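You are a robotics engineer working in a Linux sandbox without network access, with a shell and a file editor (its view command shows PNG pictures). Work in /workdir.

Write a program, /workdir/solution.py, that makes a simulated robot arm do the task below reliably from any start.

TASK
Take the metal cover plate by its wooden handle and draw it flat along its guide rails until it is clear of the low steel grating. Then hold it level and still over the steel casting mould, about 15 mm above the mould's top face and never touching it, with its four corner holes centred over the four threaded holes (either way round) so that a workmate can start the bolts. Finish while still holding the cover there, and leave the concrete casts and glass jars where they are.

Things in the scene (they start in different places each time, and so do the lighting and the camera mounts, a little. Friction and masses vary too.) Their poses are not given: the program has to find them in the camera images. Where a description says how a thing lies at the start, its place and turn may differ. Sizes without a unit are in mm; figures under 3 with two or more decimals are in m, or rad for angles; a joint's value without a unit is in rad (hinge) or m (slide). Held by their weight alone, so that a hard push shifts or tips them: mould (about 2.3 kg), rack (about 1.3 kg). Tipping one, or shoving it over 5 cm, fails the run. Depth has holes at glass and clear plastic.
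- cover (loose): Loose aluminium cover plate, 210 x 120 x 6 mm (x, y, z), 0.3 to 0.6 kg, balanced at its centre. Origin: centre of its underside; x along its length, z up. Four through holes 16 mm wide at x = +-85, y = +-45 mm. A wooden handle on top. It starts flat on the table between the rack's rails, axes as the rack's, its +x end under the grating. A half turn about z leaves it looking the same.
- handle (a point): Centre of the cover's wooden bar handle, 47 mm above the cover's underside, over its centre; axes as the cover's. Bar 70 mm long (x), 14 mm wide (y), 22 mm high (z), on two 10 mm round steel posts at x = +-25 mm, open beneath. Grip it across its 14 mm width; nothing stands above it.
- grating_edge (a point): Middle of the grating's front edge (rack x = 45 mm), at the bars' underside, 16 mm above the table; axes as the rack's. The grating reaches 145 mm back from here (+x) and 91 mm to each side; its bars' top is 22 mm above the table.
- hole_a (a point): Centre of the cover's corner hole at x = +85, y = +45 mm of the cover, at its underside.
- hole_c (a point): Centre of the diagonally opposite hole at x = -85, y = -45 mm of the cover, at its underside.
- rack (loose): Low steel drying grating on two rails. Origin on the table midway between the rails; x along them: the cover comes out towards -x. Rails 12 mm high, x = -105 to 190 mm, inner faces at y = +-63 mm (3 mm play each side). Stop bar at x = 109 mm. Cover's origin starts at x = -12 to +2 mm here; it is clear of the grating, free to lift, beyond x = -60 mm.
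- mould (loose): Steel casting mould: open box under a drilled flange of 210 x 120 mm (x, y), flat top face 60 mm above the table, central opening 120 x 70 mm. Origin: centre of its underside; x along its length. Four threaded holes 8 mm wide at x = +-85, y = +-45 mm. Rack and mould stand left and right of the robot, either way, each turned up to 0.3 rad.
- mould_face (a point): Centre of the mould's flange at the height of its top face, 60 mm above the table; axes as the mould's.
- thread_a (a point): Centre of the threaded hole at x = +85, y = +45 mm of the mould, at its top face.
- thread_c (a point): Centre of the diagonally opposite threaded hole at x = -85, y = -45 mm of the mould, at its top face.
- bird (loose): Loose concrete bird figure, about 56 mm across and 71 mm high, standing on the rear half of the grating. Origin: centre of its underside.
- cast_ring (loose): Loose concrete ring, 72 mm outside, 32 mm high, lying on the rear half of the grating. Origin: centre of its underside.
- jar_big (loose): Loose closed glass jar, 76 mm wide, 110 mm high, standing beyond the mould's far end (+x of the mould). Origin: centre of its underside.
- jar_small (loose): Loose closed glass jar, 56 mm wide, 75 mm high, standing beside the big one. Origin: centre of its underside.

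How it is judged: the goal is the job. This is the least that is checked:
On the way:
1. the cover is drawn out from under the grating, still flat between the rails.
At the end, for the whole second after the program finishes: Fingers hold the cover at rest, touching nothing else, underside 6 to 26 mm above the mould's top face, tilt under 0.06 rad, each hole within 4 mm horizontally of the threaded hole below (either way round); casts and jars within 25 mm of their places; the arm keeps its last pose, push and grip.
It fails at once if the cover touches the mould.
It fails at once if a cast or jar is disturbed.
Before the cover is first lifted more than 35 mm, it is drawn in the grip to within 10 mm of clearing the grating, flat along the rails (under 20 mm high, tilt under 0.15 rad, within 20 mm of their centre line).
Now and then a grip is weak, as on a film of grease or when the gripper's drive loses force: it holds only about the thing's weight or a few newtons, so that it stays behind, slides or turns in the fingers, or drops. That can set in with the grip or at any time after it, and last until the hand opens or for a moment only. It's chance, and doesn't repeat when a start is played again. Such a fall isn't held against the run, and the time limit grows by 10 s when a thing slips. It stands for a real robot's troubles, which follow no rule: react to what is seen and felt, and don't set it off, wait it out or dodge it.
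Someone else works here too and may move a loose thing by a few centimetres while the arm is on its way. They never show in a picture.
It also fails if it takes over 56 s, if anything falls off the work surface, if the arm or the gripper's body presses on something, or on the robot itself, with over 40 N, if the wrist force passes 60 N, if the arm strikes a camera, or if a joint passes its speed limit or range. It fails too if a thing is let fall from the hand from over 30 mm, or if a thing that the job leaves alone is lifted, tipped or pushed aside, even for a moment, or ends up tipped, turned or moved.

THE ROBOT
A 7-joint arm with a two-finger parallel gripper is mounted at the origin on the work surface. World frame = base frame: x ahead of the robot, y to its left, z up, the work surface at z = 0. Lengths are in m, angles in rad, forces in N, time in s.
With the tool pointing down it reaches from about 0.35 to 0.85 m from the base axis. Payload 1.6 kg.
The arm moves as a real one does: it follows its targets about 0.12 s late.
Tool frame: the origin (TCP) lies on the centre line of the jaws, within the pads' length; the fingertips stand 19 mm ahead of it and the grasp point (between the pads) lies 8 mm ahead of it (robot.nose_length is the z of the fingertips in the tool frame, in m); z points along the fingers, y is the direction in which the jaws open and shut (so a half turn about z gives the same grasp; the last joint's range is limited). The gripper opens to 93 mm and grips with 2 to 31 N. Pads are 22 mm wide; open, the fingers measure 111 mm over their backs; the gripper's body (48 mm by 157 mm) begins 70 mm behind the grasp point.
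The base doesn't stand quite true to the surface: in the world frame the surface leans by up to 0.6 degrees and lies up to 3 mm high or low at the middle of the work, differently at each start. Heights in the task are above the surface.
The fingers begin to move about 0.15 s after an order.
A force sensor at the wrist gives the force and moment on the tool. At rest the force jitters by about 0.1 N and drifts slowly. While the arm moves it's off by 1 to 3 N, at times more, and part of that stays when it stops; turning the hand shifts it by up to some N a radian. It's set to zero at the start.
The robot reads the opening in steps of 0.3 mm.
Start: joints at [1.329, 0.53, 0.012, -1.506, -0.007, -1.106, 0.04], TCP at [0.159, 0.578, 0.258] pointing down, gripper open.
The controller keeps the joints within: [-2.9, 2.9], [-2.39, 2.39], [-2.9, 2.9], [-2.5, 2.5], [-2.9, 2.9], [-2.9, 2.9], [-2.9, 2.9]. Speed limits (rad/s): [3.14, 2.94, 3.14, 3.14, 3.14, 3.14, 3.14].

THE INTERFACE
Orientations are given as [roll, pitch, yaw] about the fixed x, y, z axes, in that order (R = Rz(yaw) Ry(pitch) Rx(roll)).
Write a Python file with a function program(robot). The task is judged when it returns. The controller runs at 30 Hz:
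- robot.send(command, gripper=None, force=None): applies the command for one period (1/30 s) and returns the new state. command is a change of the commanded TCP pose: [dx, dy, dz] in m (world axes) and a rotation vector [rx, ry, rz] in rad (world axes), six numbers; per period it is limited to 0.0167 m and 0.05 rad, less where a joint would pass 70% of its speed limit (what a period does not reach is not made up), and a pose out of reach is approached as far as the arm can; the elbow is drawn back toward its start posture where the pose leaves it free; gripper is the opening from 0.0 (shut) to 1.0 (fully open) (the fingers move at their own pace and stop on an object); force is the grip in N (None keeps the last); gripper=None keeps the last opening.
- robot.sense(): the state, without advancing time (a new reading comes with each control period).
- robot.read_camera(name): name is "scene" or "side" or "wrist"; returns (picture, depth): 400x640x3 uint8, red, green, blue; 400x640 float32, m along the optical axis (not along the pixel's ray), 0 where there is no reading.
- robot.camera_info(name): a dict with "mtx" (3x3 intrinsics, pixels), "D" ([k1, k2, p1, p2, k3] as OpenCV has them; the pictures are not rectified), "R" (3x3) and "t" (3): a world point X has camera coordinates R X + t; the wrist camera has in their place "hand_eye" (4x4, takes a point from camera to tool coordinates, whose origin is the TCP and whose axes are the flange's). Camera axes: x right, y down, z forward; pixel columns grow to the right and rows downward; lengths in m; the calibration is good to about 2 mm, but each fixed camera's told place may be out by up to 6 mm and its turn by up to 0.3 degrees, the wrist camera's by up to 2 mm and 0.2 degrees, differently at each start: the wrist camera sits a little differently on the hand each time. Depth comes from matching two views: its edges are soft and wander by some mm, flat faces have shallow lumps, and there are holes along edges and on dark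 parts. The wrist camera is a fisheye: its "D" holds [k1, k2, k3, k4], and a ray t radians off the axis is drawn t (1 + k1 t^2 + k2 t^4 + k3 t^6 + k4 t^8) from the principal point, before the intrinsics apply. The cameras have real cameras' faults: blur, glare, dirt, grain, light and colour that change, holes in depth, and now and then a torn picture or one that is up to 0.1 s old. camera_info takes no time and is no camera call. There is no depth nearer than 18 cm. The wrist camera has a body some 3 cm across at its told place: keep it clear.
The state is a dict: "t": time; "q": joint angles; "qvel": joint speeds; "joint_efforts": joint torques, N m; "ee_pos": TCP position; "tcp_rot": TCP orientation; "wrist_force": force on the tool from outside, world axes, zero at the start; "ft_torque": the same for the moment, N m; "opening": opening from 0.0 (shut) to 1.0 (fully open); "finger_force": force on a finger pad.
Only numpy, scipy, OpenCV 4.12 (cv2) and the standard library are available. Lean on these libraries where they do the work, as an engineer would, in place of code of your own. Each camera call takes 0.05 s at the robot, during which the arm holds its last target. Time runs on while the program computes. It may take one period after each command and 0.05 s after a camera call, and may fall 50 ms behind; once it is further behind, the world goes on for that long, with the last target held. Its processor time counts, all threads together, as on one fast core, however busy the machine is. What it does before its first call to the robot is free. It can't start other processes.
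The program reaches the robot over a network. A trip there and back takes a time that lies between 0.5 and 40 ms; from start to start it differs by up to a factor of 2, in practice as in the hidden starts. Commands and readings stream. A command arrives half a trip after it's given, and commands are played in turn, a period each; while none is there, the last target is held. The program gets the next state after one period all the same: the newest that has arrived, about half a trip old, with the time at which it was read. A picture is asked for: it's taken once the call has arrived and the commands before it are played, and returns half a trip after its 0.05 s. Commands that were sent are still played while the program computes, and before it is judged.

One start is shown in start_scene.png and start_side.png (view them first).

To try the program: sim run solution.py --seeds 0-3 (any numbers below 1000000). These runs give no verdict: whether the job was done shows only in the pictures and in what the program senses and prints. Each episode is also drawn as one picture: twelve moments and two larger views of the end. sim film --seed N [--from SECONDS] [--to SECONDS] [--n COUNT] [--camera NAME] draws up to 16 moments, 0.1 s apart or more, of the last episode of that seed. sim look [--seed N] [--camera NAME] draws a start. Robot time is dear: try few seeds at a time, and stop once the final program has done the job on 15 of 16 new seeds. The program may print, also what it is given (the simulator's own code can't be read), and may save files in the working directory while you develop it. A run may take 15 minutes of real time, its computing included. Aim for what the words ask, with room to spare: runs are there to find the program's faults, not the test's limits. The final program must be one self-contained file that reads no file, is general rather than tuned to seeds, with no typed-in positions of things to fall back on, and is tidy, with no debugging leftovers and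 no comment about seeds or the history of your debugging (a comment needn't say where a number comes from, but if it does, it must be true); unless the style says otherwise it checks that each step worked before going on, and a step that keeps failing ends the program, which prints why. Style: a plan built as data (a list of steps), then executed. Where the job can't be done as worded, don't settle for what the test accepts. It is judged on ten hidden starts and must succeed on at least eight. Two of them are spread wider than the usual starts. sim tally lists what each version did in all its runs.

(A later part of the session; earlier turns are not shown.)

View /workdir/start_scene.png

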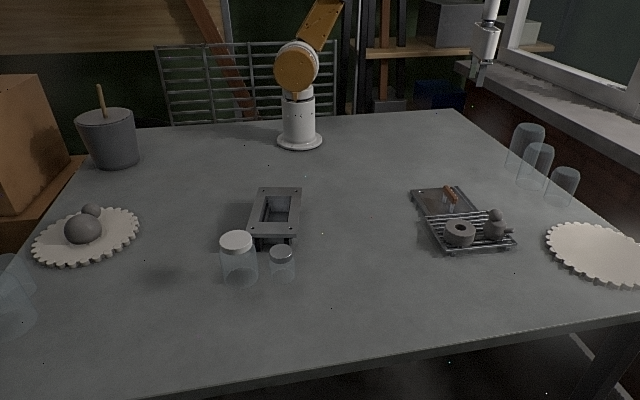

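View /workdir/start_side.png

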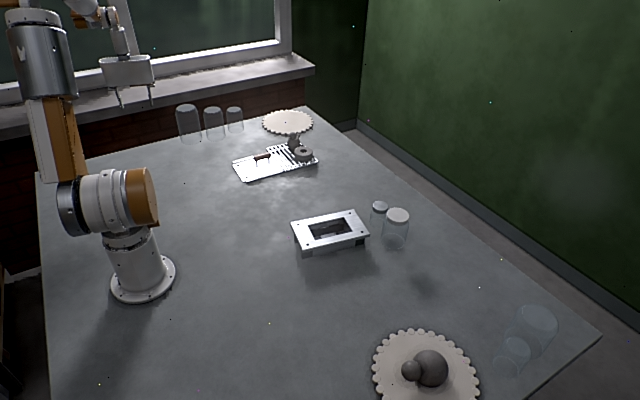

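```bash
cd /workdir; cat > vis.py <<'E'
"""Draw the cover plate out of its rack and hold it over the mould, hole over hole.

Things are found roughly by matching their relief in depth pictures, then exactly by
fitting their edges and holes in the wrist camera's picture.  Poses are 4x4 matrices.
"""
from dataclasses import dataclass

import cv2
import numpy as np
from scipy.optimize import least_squares
from scipy.spatial.transform import Rotation

cv2.setNumThreads(1)
inv = np.linalg.inv

MM = 0.001
DT = 1 / 30
WIDTH, HEIGHT = 640, 400

PLATE = np.array([105, 60]) * MM        # half sizes of the cover and of the mould's flange
HOLES = np.array([(85, 45), (85, -45), (-85, 45), (-85, -45)])      # mm
COVER_TOP = 6 * MM
HANDLE_TOP = 58 * MM
MOULD_TOP = 60 * MM


# ---------------------------------------------------------------- geometry

def pose(position=(0, 0, 0), rpy=(0, 0, 0)):
    T = np.eye(4)
    T[:3, :3] = Rotation.from_euler("xyz", rpy).as_matrix()
    T[:3, 3] = position
    return T


def shift(x=0.0, y=0.0, z=0.0):
    return pose((x, y, z))


def apply(T, points):
    return points @ T[:3, :3].T + T[:3, 3]


def yaw_of(T):
    return np.arctan2(T[1, 0], T[0, 0])


def levelled(T, z):
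    return pose((T[0, 3], T[1, 3], z), (0, 0, yaw_of(T)))


def turn_between(A, B):
    return Rotation.from_matrix(B[:3, :3] @ A[:3, :3].T).as_rotvec()


def hole_offsets(A, B):
    """How far each corner hole moves from pose A to pose B, in A's axes."""
    holes = np.column_stack([HOLES * MM, np.zeros(4)])
    return apply(inv(A) @ B, holes) - holes


def disagreement(A, B):
    return np.linalg.norm(hole_offsets(A, B), axis=1).max()


def inside(xy, rectangles):
    """Which points (m) lie in any of the rectangles (x0, x1, y0, y1 in mm)."""
    x, y = xy[..., 0] / MM, xy[..., 1] / MM
    return np.any([(x >= a) & (x <= b) & (y >= c) & (y <= d) for a, b, c, d in rectangles], axis=0)


def fit_plane(points):
    """Coefficients of z = a x + b y + c for the plane that most of the points lie in."""
    points = points[::max(1, len(points) // 3000)]
    A = np.column_stack([points[:, :2], np.ones(len(points))])
    plane = np.array([0, 0, np.median(points[:, 2])])
    for _ in range(8):
        error = np.abs(A @ plane - points[:, 2])
        near = error <= np.median(error)
        plane = np.linalg.lstsq(A[near], points[near, 2], rcond=None)[0]
    return plane


# ---------------------------------------------------------------- models (sizes in mm)

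def line(a, b, z):
    """Edge samples as rows of point (m), normal and a flag that marks the rim of a hole."""
    a, b = np.array(a, float), np.array(b, float)
    length = np.linalg.norm(b - a)
    tx, ty = (b - a) / length
    return np.array([(x * MM, y * MM, z * MM, ty, -tx, 0, 0)
                     for x, y in np.linspace(a, b, int(length / 4))[1:-1]])


def rectangle(x, y, z):
    corners = [(x, y), (-x, y), (-x, -y), (x, -y)]
    return np.vstack([line(corners[i - 1], corners[i], z) for i in range(4)])


def rims(centres, radius, z):
    angles = np.linspace(0, 2 * np.pi, 32, endpoint=False)
    return np.array([((x + radius * c) * MM, (y + radius * s) * MM, z * MM, c, s, 0, 1)
                     for x, y in centres for c, s in zip(np.cos(angles), np.sin(angles))])


@dataclass
class Model:
    name: str
    relief: list        # (lowest, highest, rectangles): heights over the table to expect
    edges: np.ndarray
    face: list          # rectangles well inside the flat top face
    face_z: float       # m


MOULD = Model(
    "mould",
    [(48, 72, [(-104, 104, 36, 59), (-104, 104, -59, -36)]),
     (48, 72, [(61, 104, -59, 59), (-104, -61, -59, 59)]),
     (-20, 48, [(-54, 54, -30, 30)]),
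     (-20, 48, [(-105, 105, 63, 80), (-105, 105, -80, -63), (-125, -108, -60, 60), (108, 125, -60, 60)])],
    np.vstack([rectangle(105, 60, 60), rectangle(60, 35, 60), rims(HOLES, 4, 60)]),
    [(-75, 75, 41, 54), (-75, 75, -54, -41), (67, 98, -35, 35), (-98, -67, -35, 35)], MOULD_TOP)

COVER = Model(
    "cover",
    [(42, 85, [(-35, 35, -7, 7)]),
     (-5, 38, [(-46, 46, 9, 20), (-46, 46, -20, -9)]),
     (-5, 38, [(37, 50, -20, 20), (-50, -37, -20, 20)]),
     (3, 38, [(-104, 104, 22, 59), (-104, 104, -59, -22)])],
    np.vstack([rectangle(105, 60, 6), rims(HOLES, 8, 6)]),
    [(-70, 35, 16, 52), (-70, 35, -52, -16), (-98, -70, -30, 30)], COVER_TOP)

RACK_RELIEF = [
    (9, 16, [(-104, 42, 64, 72), (-104, 42, -72, -64)]),
    (-5, 9, [(-104, 42, 50, 61), (-104, 42, -61, -50)]),
    (17, 27, [(45, 51, -91, 91)]),
    (-5, 15, [(33, 44, -91, 91), (45, 100, 93, 103), (45, 100, -103, -93)])]

LOADED_RACK_RELIEF = [
    (32, 68, [(-38, 28, -6, 6)]),
    (-10, 14, [(-105, 35, 20, 60), (-105, 35, -60, -20), (-105, -55, -20, 20)]),
    (11, 30, [(50, 95, -85, 85)]),
    (14, 100, [(110, 186, -85, 85)]),
    (-10, 10, [(45, 190, 98, 115), (45, 190, -115, -98), (197, 214, -91, 91)])]

HELD_EDGES = COVER.edges[COVER.edges[:, 0] > -40 * MM]      # the hand hides the rest
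FRONT_THREADS = rims(HOLES[:2], 4, 60)


# ---------------------------------------------------------------- vision

class Camera:
    STRIDE = 2

    def __init__(self, name, info):
        self.name, self.K, self.D = name, np.array(info["mtx"]), np.array(info["D"])
        self.on_wrist = "hand_eye" in info
        self.lens = cv2.fisheye if self.on_wrist else cv2
        if self.on_wrist:
            self.mount = np.array(info["hand_eye"])
        else:
            self.mount = inv(np.vstack([np.column_stack([info["R"], info["t"]]), [0, 0, 0, 1]]))
        v, u = np.mgrid[0:HEIGHT:self.STRIDE, 0:WIDTH:self.STRIDE].astype(float)
        xy = self.lens.undistortPoints(np.stack([u, v], -1).reshape(-1, 1, 2), self.K, self.D)
        self.rays = np.column_stack([xy.reshape(-1, 2), np.ones(u.size)])

    def project(self, points):
        zero = np.zeros(3)
        return self.lens.projectPoints(points.reshape(-1, 1, 3), zero, zero, self.K, self.D)[0].reshape(-1, 2)


def sample(image, pixels):
    return cv2.remap(image, pixels.astype(np.float32), None, cv2.INTER_LINEAR)


class View:
    """One picture, with the poses of the tool and the camera when it was taken."""

    def __init__(self, camera, picture, depth, tool):
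        self.camera, self.picture, self.depth, self.tool = camera, picture, depth, tool
        self.pose = tool @ camera.mount if camera.on_wrist else camera.mount
        d = depth[::camera.STRIDE, ::camera.STRIDE].ravel()
        self.cloud = camera.rays[d > 0] * d[d > 0, None]
        self.points = apply(self.pose, self.cloud)
        grey = cv2.GaussianBlur(cv2.cvtColor(picture.astype(np.float32), cv2.COLOR_RGB2GRAY), (0, 0), 0.8)
        shade = np.log(grey + 15)
        self.gradient = np.dstack([cv2.Sobel(shade, -1, 1, 0), cv2.Sobel(shade, -1, 0, 1)]) / 8
        gx, gy = self.gradient[..., 0], self.gradient[..., 1]
        # Edge direction as a doubled angle: the same for either polarity and any clear contrast.
        self.direction = np.dstack([gx * gx - gy * gy, 2 * gx * gy]) / (gx * gx + gy * gy + 0.03 ** 2)[..., None]

    def pixels(self, T, points):
        return self.camera.project(apply(inv(self.pose) @ T, points))

    def outline(self, T, edges):
        """The pixels of a thing's edge samples and the edges' normals in the picture."""
        at = self.pixels(T, edges[:, :3])
        along = self.pixels(T, edges[:, :3] + 0.1 * MM * np.cross(edges[:, 3:6], [0, 0, 1])) - at
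        return at, along[:, ::-1] * [1, -1] / np.linalg.norm(along, axis=1, keepdims=True)

    def visible(self, T, edges):
        """The edge samples that are in the picture with nothing in front of them."""
        filled = cv2.morphologyEx(self.depth, cv2.MORPH_CLOSE, np.ones((19, 19)))
        nearest = cv2.erode(np.where(self.depth > 0, self.depth, filled), np.ones((7, 7)))
        at = self.pixels(T, edges[:, :3])
        distance = apply(inv(self.pose) @ T, edges[:, :3])[:, 2]
        framed = np.all((at > 4) & (at < [WIDTH - 5, HEIGHT - 5]), axis=1)
        return edges[framed & (sample(nearest, at[None])[0] > distance - 12 * MM)]

    def on_plane(self, rays, T, z):
        """Where camera rays meet the plane at height z of the frame T, in that frame."""
        eye = inv(T) @ self.pose
        rays = rays @ eye[:3, :3].T
        return eye[:3, 3] + rays * ((z - eye[2, 3]) / rays[:, 2:])

    def support(self, at, normals):
        """From -1 to 1: how well the picture has edges with these normals at these pixels."""
        nx, ny = normals.T.astype(np.float32)
        field = sample(self.direction, at)
        return field[..., 0] * (nx * nx - ny * ny) + field[..., 1] * 2 * nx * ny

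    def rim_support(self, T, edges):
        rim = edges[edges[:, 6] > 0]
        if len(rim) < 20:
            return 0.0
        at, normals = self.outline(T, rim)
        return float(self.support(at[None], normals).mean())


def over_table(view):
    """A fixed camera's points with z as height over the table, freed of its depth's scale error."""
    def near_table(points):
        return points[inside(points, [(150, 950, -600, 600)]) & (np.abs(points[:, 2]) < 0.14)]

    points = near_table(view.points)
    eye = view.pose[2, 3]
    table = fit_plane(points) @ [*points[:, :2].mean(axis=0), 1]
    points = near_table(apply(view.pose, view.cloud * eye / (eye - table)))
    plane = fit_plane(points)
    points[:, 2] -= points[:, :2] @ plane[:2] + plane[2]
    return points


def match_relief(points, relief, around, reach, turns, cell):
    """The pose within reach (x, y) and turns of `around` that best fits a relief, and its score."""
    local = apply(inv(around), points)
    radius = int(max(np.hypot(max(-a, b), max(-c, d)) for *_, rects in relief for a, b, c, d in rects) * MM / cell) + 1
    steps = np.round(np.array(reach) / cell).astype(int)
    shape = 2 * (steps + radius) + 1
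    index = np.round(local[:, :2] / cell).astype(int) + steps + radius
    keep = np.all((index >= 0) & (index < shape), axis=1)
    cells, heights = np.ravel_multi_index(index[keep].T, shape), local[keep, 2] / MM

    def tally(weights):
        grid = np.bincount(cells, weights, shape.prod()).reshape(shape)
        return cv2.GaussianBlur(grid.astype(np.float32), (3, 3), 0)

    count = tally(None) + 0.02
    stencil = np.moveaxis(np.mgrid[-radius:radius + 1, -radius:radius + 1], 0, -1) * cell
    layers = []
    for lowest, highest, rects in relief:
        mask = inside(stencil, rects).astype(np.float32)
        votes = tally(np.where((heights > lowest) & (heights < highest), 1.0, -1.0)) / count
        layers.append((votes, mask / mask.sum()))
    scores = []
    for turn in turns:
        M = cv2.getRotationMatrix2D((radius, radius), np.degrees(turn), 1)
        scores.append(np.mean([cv2.matchTemplate(votes, cv2.warpAffine(mask, M, mask.shape), cv2.TM_CCORR)
                               for votes, mask in layers], axis=0))
    k, i, j = np.unravel_index(np.argmax(scores), np.shape(scores))
    x, y = (np.array([i, j]) - steps) * cell
    return around @ pose((x, y, 0), (0, 0, turns[k])), float(scores[k][i, j])


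def seat_on_face(view, model, T, tolerance):
    """T raised and tilted so that the model's top face lies in the depth seen there, or None."""
    face = T @ shift(z=model.face_z)
    local = apply(inv(face), view.points)
    local = local[inside(local, model.face) & (np.abs(local[:, 2]) < tolerance)]
    if len(local) < 150:
        return None
    a, b, c = fit_plane(local)
    return face @ pose((0, 0, c), (np.arctan(b), -np.arctan(a), 0)) @ shift(z=-model.face_z)


def search_edges(view, T, edges, reach, turn):
    """The shift and turn of T in its own plane that lays its edges best on the picture's."""
    at, normals = view.outline(T, edges)
    nudges = [shift(x=MM), shift(y=MM), pose(rpy=(0, 0, MM))]
    slopes = np.array([(view.pixels(T @ nudge, edges[:, :3]) - at) / MM for nudge in nudges], np.float32)
    offsets = np.linspace(-reach, reach, 2 * round(reach / (0.6 * MM)) + 1)
    turns = np.linspace(-turn, turn, 2 * round(turn / 0.008) + 1)
    trials = np.stack(np.meshgrid(offsets, offsets, turns), -1).reshape(-1, 3).astype(np.float32)
    support = view.support(at.astype(np.float32) + np.tensordot(trials, slopes, 1), normals)
    x, y, yaw = trials[np.argmax(support @ (1 + edges[:, 6]).astype(np.float32))]
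    return T @ pose((x, y, 0), (0, 0, yaw))


def refine_edges(view, T, edges):
    """Least-squares pose from the nearest edges in the picture; the tilt stays close to T's."""
    change = np.zeros(6)
    for window in (3.0, 2.0):
        at, normals = view.outline(T @ pose(change[:3], change[3:]), edges)
        offsets = np.arange(-window, window + 0.1, 0.2)
        across = at[:, None] + offsets[:, None] * normals[:, None]
        along = normals[:, None, ::-1] * [0.8, -0.8]
        gradient = sum(sample(view.gradient, across + k * along) for k in (-1, 0, 1)) / 3
        strength = cv2.GaussianBlur(np.abs(np.sum(gradient * normals[:, None], axis=2)), (7, 1), 0)
        peak = strength.argmax(axis=1)
        found = at + offsets[peak, None] * normals
        weight = np.minimum(strength.max(axis=1) / 0.05, 1) * (peak > 0) * (peak < len(offsets) - 1)

        def residuals(p):
            error = np.sum((view.pixels(T @ pose(p[:3], p[3:]), edges[:, :3]) - found) * normals, axis=1)
            return np.r_[weight * np.arctan(error), p[:3] / (4 * MM), p[3:5] / 0.001]

        change = least_squares(residuals, change, x_scale=MM, max_nfev=8).x
    return T @ pose(change[:3], change[3:])


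def fit_pose(view, model, guess, edges=None):
    """A thing's exact pose from a guess within a few mm, and how well its holes bear it out."""
    T = seat_on_face(view, model, guess, 25 * MM)
    if T is None:
        return guess, 0.0
    if edges is None:
        edges = view.visible(T, model.edges)
    if len(edges) < 60:
        return guess, 0.0
    T = refine_edges(view, search_edges(view, T, edges, 4.8 * MM, 0.04), edges)
    return T, view.rim_support(T, edges)
E
cat > v3.py <<'E'
from vis import *
import pickle,glob,os,time
np.set_printoptions(suppress=True,linewidth=200)
def fmt(T): return f"{(T[:3,3]*1e3).round(1)} {(Rotation.from_matrix(T[:3,:3]).as_euler('xyz')*1e3).round(1)}"
FL=pose(rpy=(np.pi,0,0))
for i,f in enumerate(sorted(glob.glob('d/w_*.pkl'),key=os.path.getmtime)):
    D=pickle.load(open(f,'rb')); cam=Camera('wrist',D['wrist'][0]); L=[]; print(f)
    for n,s,im,d in D['shots']:
        t=time.process_time()
        v=View(cam,im,d,pose(s['ee_pos'],s['tcp_rot'])); out=[]
        if n[0]=='m' or n=='beside':
            P=v.points[v.points[:,2]<.08]
            g,sc=match_relief(P,MOULD.relief,D['m'],(.06,.06),np.arange(-.24,.25,.04),.002)
            T,q=fit_pose(v,MOULD,g); out.append((T,v.visible(T,MOULD.edges))); print(n,'M',fmt(T),round(q,2),'| coarse',fmt(g),round(sc,2),'| seat',fmt(seat_on_face(v,MOULD,g,.02))); M=T
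        if n in('r160','r100'):
            g,sc=match_relief(v.points,COVER.relief,D['r'],(.06,.06),np.arange(-.24,.25,.04),.002)
            T,q=fit_pose(v,COVER,g); out.append((T,v.visible(T,COVER.edges))); print(n,'C',fmt(T),round(q,2),'| coarse',fmt(g),round(sc,2),'| seat',fmt(seat_on_face(v,COVER,g,.02)))
            r,sc=match_relief(v.points,RACK_RELIEF,seat_on_face(v,COVER,T,.02),(.04,.01),np.arange(-.03,.031,.01),.0015); print('   rack',fmt(inv(T)@r),sc, fit_plane(v.points)*1e3)
        if n in('drawn','lift','beside','behind','above','final'):
            T,q=fit_pose(v,COVER,v.tool@FL@shift(z=-.05),HELD_EDGES); out.append((T,HELD_EDGES)); print(n,'H',fmt(inv(v.tool@FL)@T),round(q,2),'seat',fmt(inv(v.tool@FL)@seat_on_face(v,COVER,T,.02)),round(time.process_time()-t,2))
        if n in('final','above'): out.append((M,FRONT_THREADS))
        o=cv2.resize(im[...,::-1],None,fx=1.5,fy=1.5,interpolation=cv2.INTER_CUBIC); o=cv2.convertScaleAbs(o,alpha=1.6)
        for T,e in out:
            for p in v.pixels(T,e[:,:3]):
                x,y=np.round(p*1.5+.25).astype(int); o[y:y+1,x:x+1]=(0,255,0)
        if n in('m140','r160','r100','drawn','beside','final'): L.append(o)
    cv2.imwrite(f'z{i}.png',np.vstack([np.hstack(L[k:k+2]) for k in(0,2,4)]))
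E
python v3.py
```

View /workdir/z1.png

```text
d/w_5920.pkl
m200 M [510.1 181.9  -1.5] [   3.9   -9.  -207.3] 0.9 | coarse [508.1 183.2   0. ] [   0.    0. -200.] 0.9 | seat [508.7 183.3  -1. ] [   3.9   -9.  -200. ]
m140 M [510.3 181.9  -1. ] [   4.1  -10.  -207.2] 0.92 | coarse [510.1 182.8   0. ] [   0.    0. -200.] 0.88 | seat [510.7 182.9  -0.8] [   3.9   -9.3 -200. ]
r160 C [ 427.7 -191.    -4.1] [ 1.9 -7.5 45.8] 0.78 | coarse [ 426. -190.    0.] [0. 0. 0.] 0.65 | seat [ 426.  -190.    -3.1] [ 2.3 -7.   0. ]
   rack [10.5  0.   1.1] [ 0.9 -1.3  0. ] 0.7548450827598572 [ 9.24892489  1.80950931 -6.61559904]
r100 C [ 427.6 -191.    -3.8] [ 0.5 -7.2 46.4] 0.85 | coarse [ 424. -190.    0.] [0. 0. 0.] 0.68 | seat [ 424. -190.   -3.] [ 0.8 -6.5  0. ]
   rack [10.5 -0.   0.9] [-0.  -1.2  0. ] 0.7298382520675659 [ 9.68401192  1.40112448 -6.70642578]
drawn H [ -5.4  -1.  -53.1] [ 0.7 -6.9 30.1] 0.61 seat [ -5.4  -1.  -53. ] [ 1.2 -8.1 30.1] 0.14
lift H [ -6.6   1.1 -53. ] [ 1.8 -6.6  5.3] 0.95 seat [ -6.6   1.1 -53. ] [ 2.6 -7.8  5.3] 0.11
beside M [510.2 182.5  -2.8] [   4.9   -9.5 -206.5] 0.92 | coarse [510.5 184.8   0. ] [   0.    0. -240.] 0.66 | seat [511.1 184.9  -1.1] [   4.8   -9.2 -240. ]
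beside H [ -4.8   4.6 -53. ] [  0.5  -7.2 -32.4] 0.53 seat [ -4.8   4.6 -53. ] [  1.2  -9.4 -32.4] 0.54
behind H [ -6.5   1.1 -52.9] [ 0.2 -5.8  5.2] 0.89 seat [ -6.5   1.1 -53. ] [-0.1 -6.6  5.2] 0.11
above H [ -6.5   1.1 -53. ] [ 0.5 -6.5  5. ] 0.92 seat [ -6.5   1.1 -53. ] [ 0.3 -8.7  5. ] 0.11
final H [ -6.5   1.1 -53. ] [ 0.  -7.4  5.2] 0.95 seat [ -6.5   1.1 -53. ] [-0.5 -8.7  5.2] 0.1
d/w_36389.pkl
m200 M [ 481.3 -164.6   -2.1] [   1.8   -1.6 -270.3] 0.89 | coarse [ 481.3 -163.9    0. ] [   0.    0. -250.] 0.91 | seat [ 481.4 -163.8   -1.3] [   1.8   -1.4 -250. ]
m140 M [ 481.3 -164.4   -1.8] [   2.6   -1.9 -271.1] 0.92 | coarse [ 481.3 -163.9    0. ] [   0.    0. -290.] 0.87 | seat [ 481.4 -163.8   -1.3] [   2.7   -1.5 -290. ]
r160 C [549.4 125.7  -0.3] [   2.7   -3.  -250.2] 0.77 | coarse [547.2 126.5   0. ] [   0.    0. -225.] 0.92 | seat [547.2 126.6   0.6] [   2.5   -2.9 -225. ]
   rack [3.  0.  0.9] [ 0.8 -0.3 -0. ] 0.7628156542778015 [ 3.18538658  3.73775282 -1.49054364]
r100 C [549.6 125.8   0.2] [   2.4   -1.9 -249.3] 0.67 | coarse [543.3 127.4   0. ] [   0.    0. -225.] 0.89 | seat [543.3 127.5   0.7] [   2.4   -1.6 -225. ]
   rack [3.  0.  0.5] [ 2.8 -0.   0. ] 0.7264932990074158 [ 3.65749384  3.50497761 -1.54690811]
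drawn H [  3.4   1.  -50.5] [  3.7  -2.6 -15.9] 0.94 seat [  3.4   1.  -50. ] [  4.   -3.8 -15.9] 0.1
lift H [  3.4   0.9 -50.4] [  2.3  -0.9 -15.4] 0.93 seat [  3.4   0.9 -50.1] [  3.   -1.3 -15.4] 0.11
beside M [ 480.4 -164.7   -2.3] [   2.8   -1.7 -271.2] 0.89 | coarse [ 478.3 -167.3    0. ] [   0.    0. -250.] 0.72 | seat [ 478.5 -167.2   -1. ] [   2.6   -1.8 -250. ]
beside H [  3.3   0.9 -50.2] [  0.9   0.8 -15.5] 0.85 seat [  3.3   0.9 -50.1] [  0.8   0.9 -15.5] 0.57
behind H [  3.3   0.9 -50.3] [  2.2   0.  -15.4] 0.9 seat [  3.3   0.9 -50.1] [  3.4  -0.7 -15.4] 0.1
above H [  3.3   0.9 -50.3] [  2.2  -0.9 -15.4] 0.89 seat [  3.3   0.9 -50.1] [  4.1  -0.6 -15.4] 0.1
final H [  3.3   0.9 -50.2] [  2.4  -0.4 -15.5] 0.91 seat [  3.3   0.9 -50.1] [  2.9  -0.4 -15.5] 0.1
d/w_71309.pkl
m200 M [507.9 348.3   0.3] [ -1.6   3.3 -56. ] 0.93 | coarse [506.3 349.    0. ] [  0.   0. -45.] 0.89 | seat [506.1 348.9   1.5] [ -1.5   3.7 -45. ]
m140 M [507.7 348.4   0.4] [  0.3   3.3 -56.1] 0.93 | coarse [506.3 349.    0. ] [  0.   0. -45.] 0.86 | seat [506.1 349.    1.4] [  0.4   4.  -45. ]
r160 C [ 425.4 -194.5    1.8] [ -0.3   4.8 264.2] 0.83 | coarse [ 421.6 -195.5    0. ] [  0.   0. 240.] 0.9 | seat [ 421.5 -195.5    2.5] [ -0.4   4.8 240. ]
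   rack [12.  -0.   0.6] [-0.3  2.   0. ] 0.7327260375022888 [-8.67782687 -2.29320085  5.68537031]
r100 C [ 425.4 -194.4    1.7] [  0.6   6.6 264.8] 0.69 | coarse [ 419.6 -195.9    0. ] [  0.   0. 280.] 0.89 | seat [ 419.6 -195.9    2.4] [  0.7   6.6 280. ]
   rack [12.   0.   0.6] [0.6 1.7 0. ] 0.7138352394104004 [-8.93061817 -2.44718504  5.72162289]
drawn H [  1.7   2.6 -49.1] [ 2.6 13.1  4.5] 0.09 seat [  1.7   2.6 -48.7] [ 3.5 16.   4.5] 0.11
lift H [  2.    2.5 -49.5] [0.1 9.6 4.9] 0.11 seat [  2.    2.5 -48.7] [ 0.2 11.4  4.9] 0.11
beside M [507.8 348.3  -0.1] [ -0.2   5.9 -56.2] 0.87 | coarse [506.3 349.    0. ] [  0.   0. -85.] 0.63 | seat [506.  349.    1.3] [ -0.2   5.6 -85. ]
beside H [  1.9   2.5 -49.5] [0.4 8.8 4.6] 0.11 seat [  1.9   2.5 -48.8] [ 0.9 11.   4.6] 0.58
behind H [  2.    2.1 -50.9] [-0.3  9.6  4.5] 0.12 seat [  2.    2.1 -48.8] [-1.2 12.2  4.5] 0.11
above H [  2.    2.1 -51.1] [-0.4 10.1  3.3] 0.09 seat [  2.    2.1 -48.8] [ 0.2 12.8  3.3] 0.11
final H [  1.9   2.1 -50.8] [-0.1  9.2  4.5] 0.16 seat [  1.9   2.1 -48.8] [ 0.4 11.   4.5] 0.11
```

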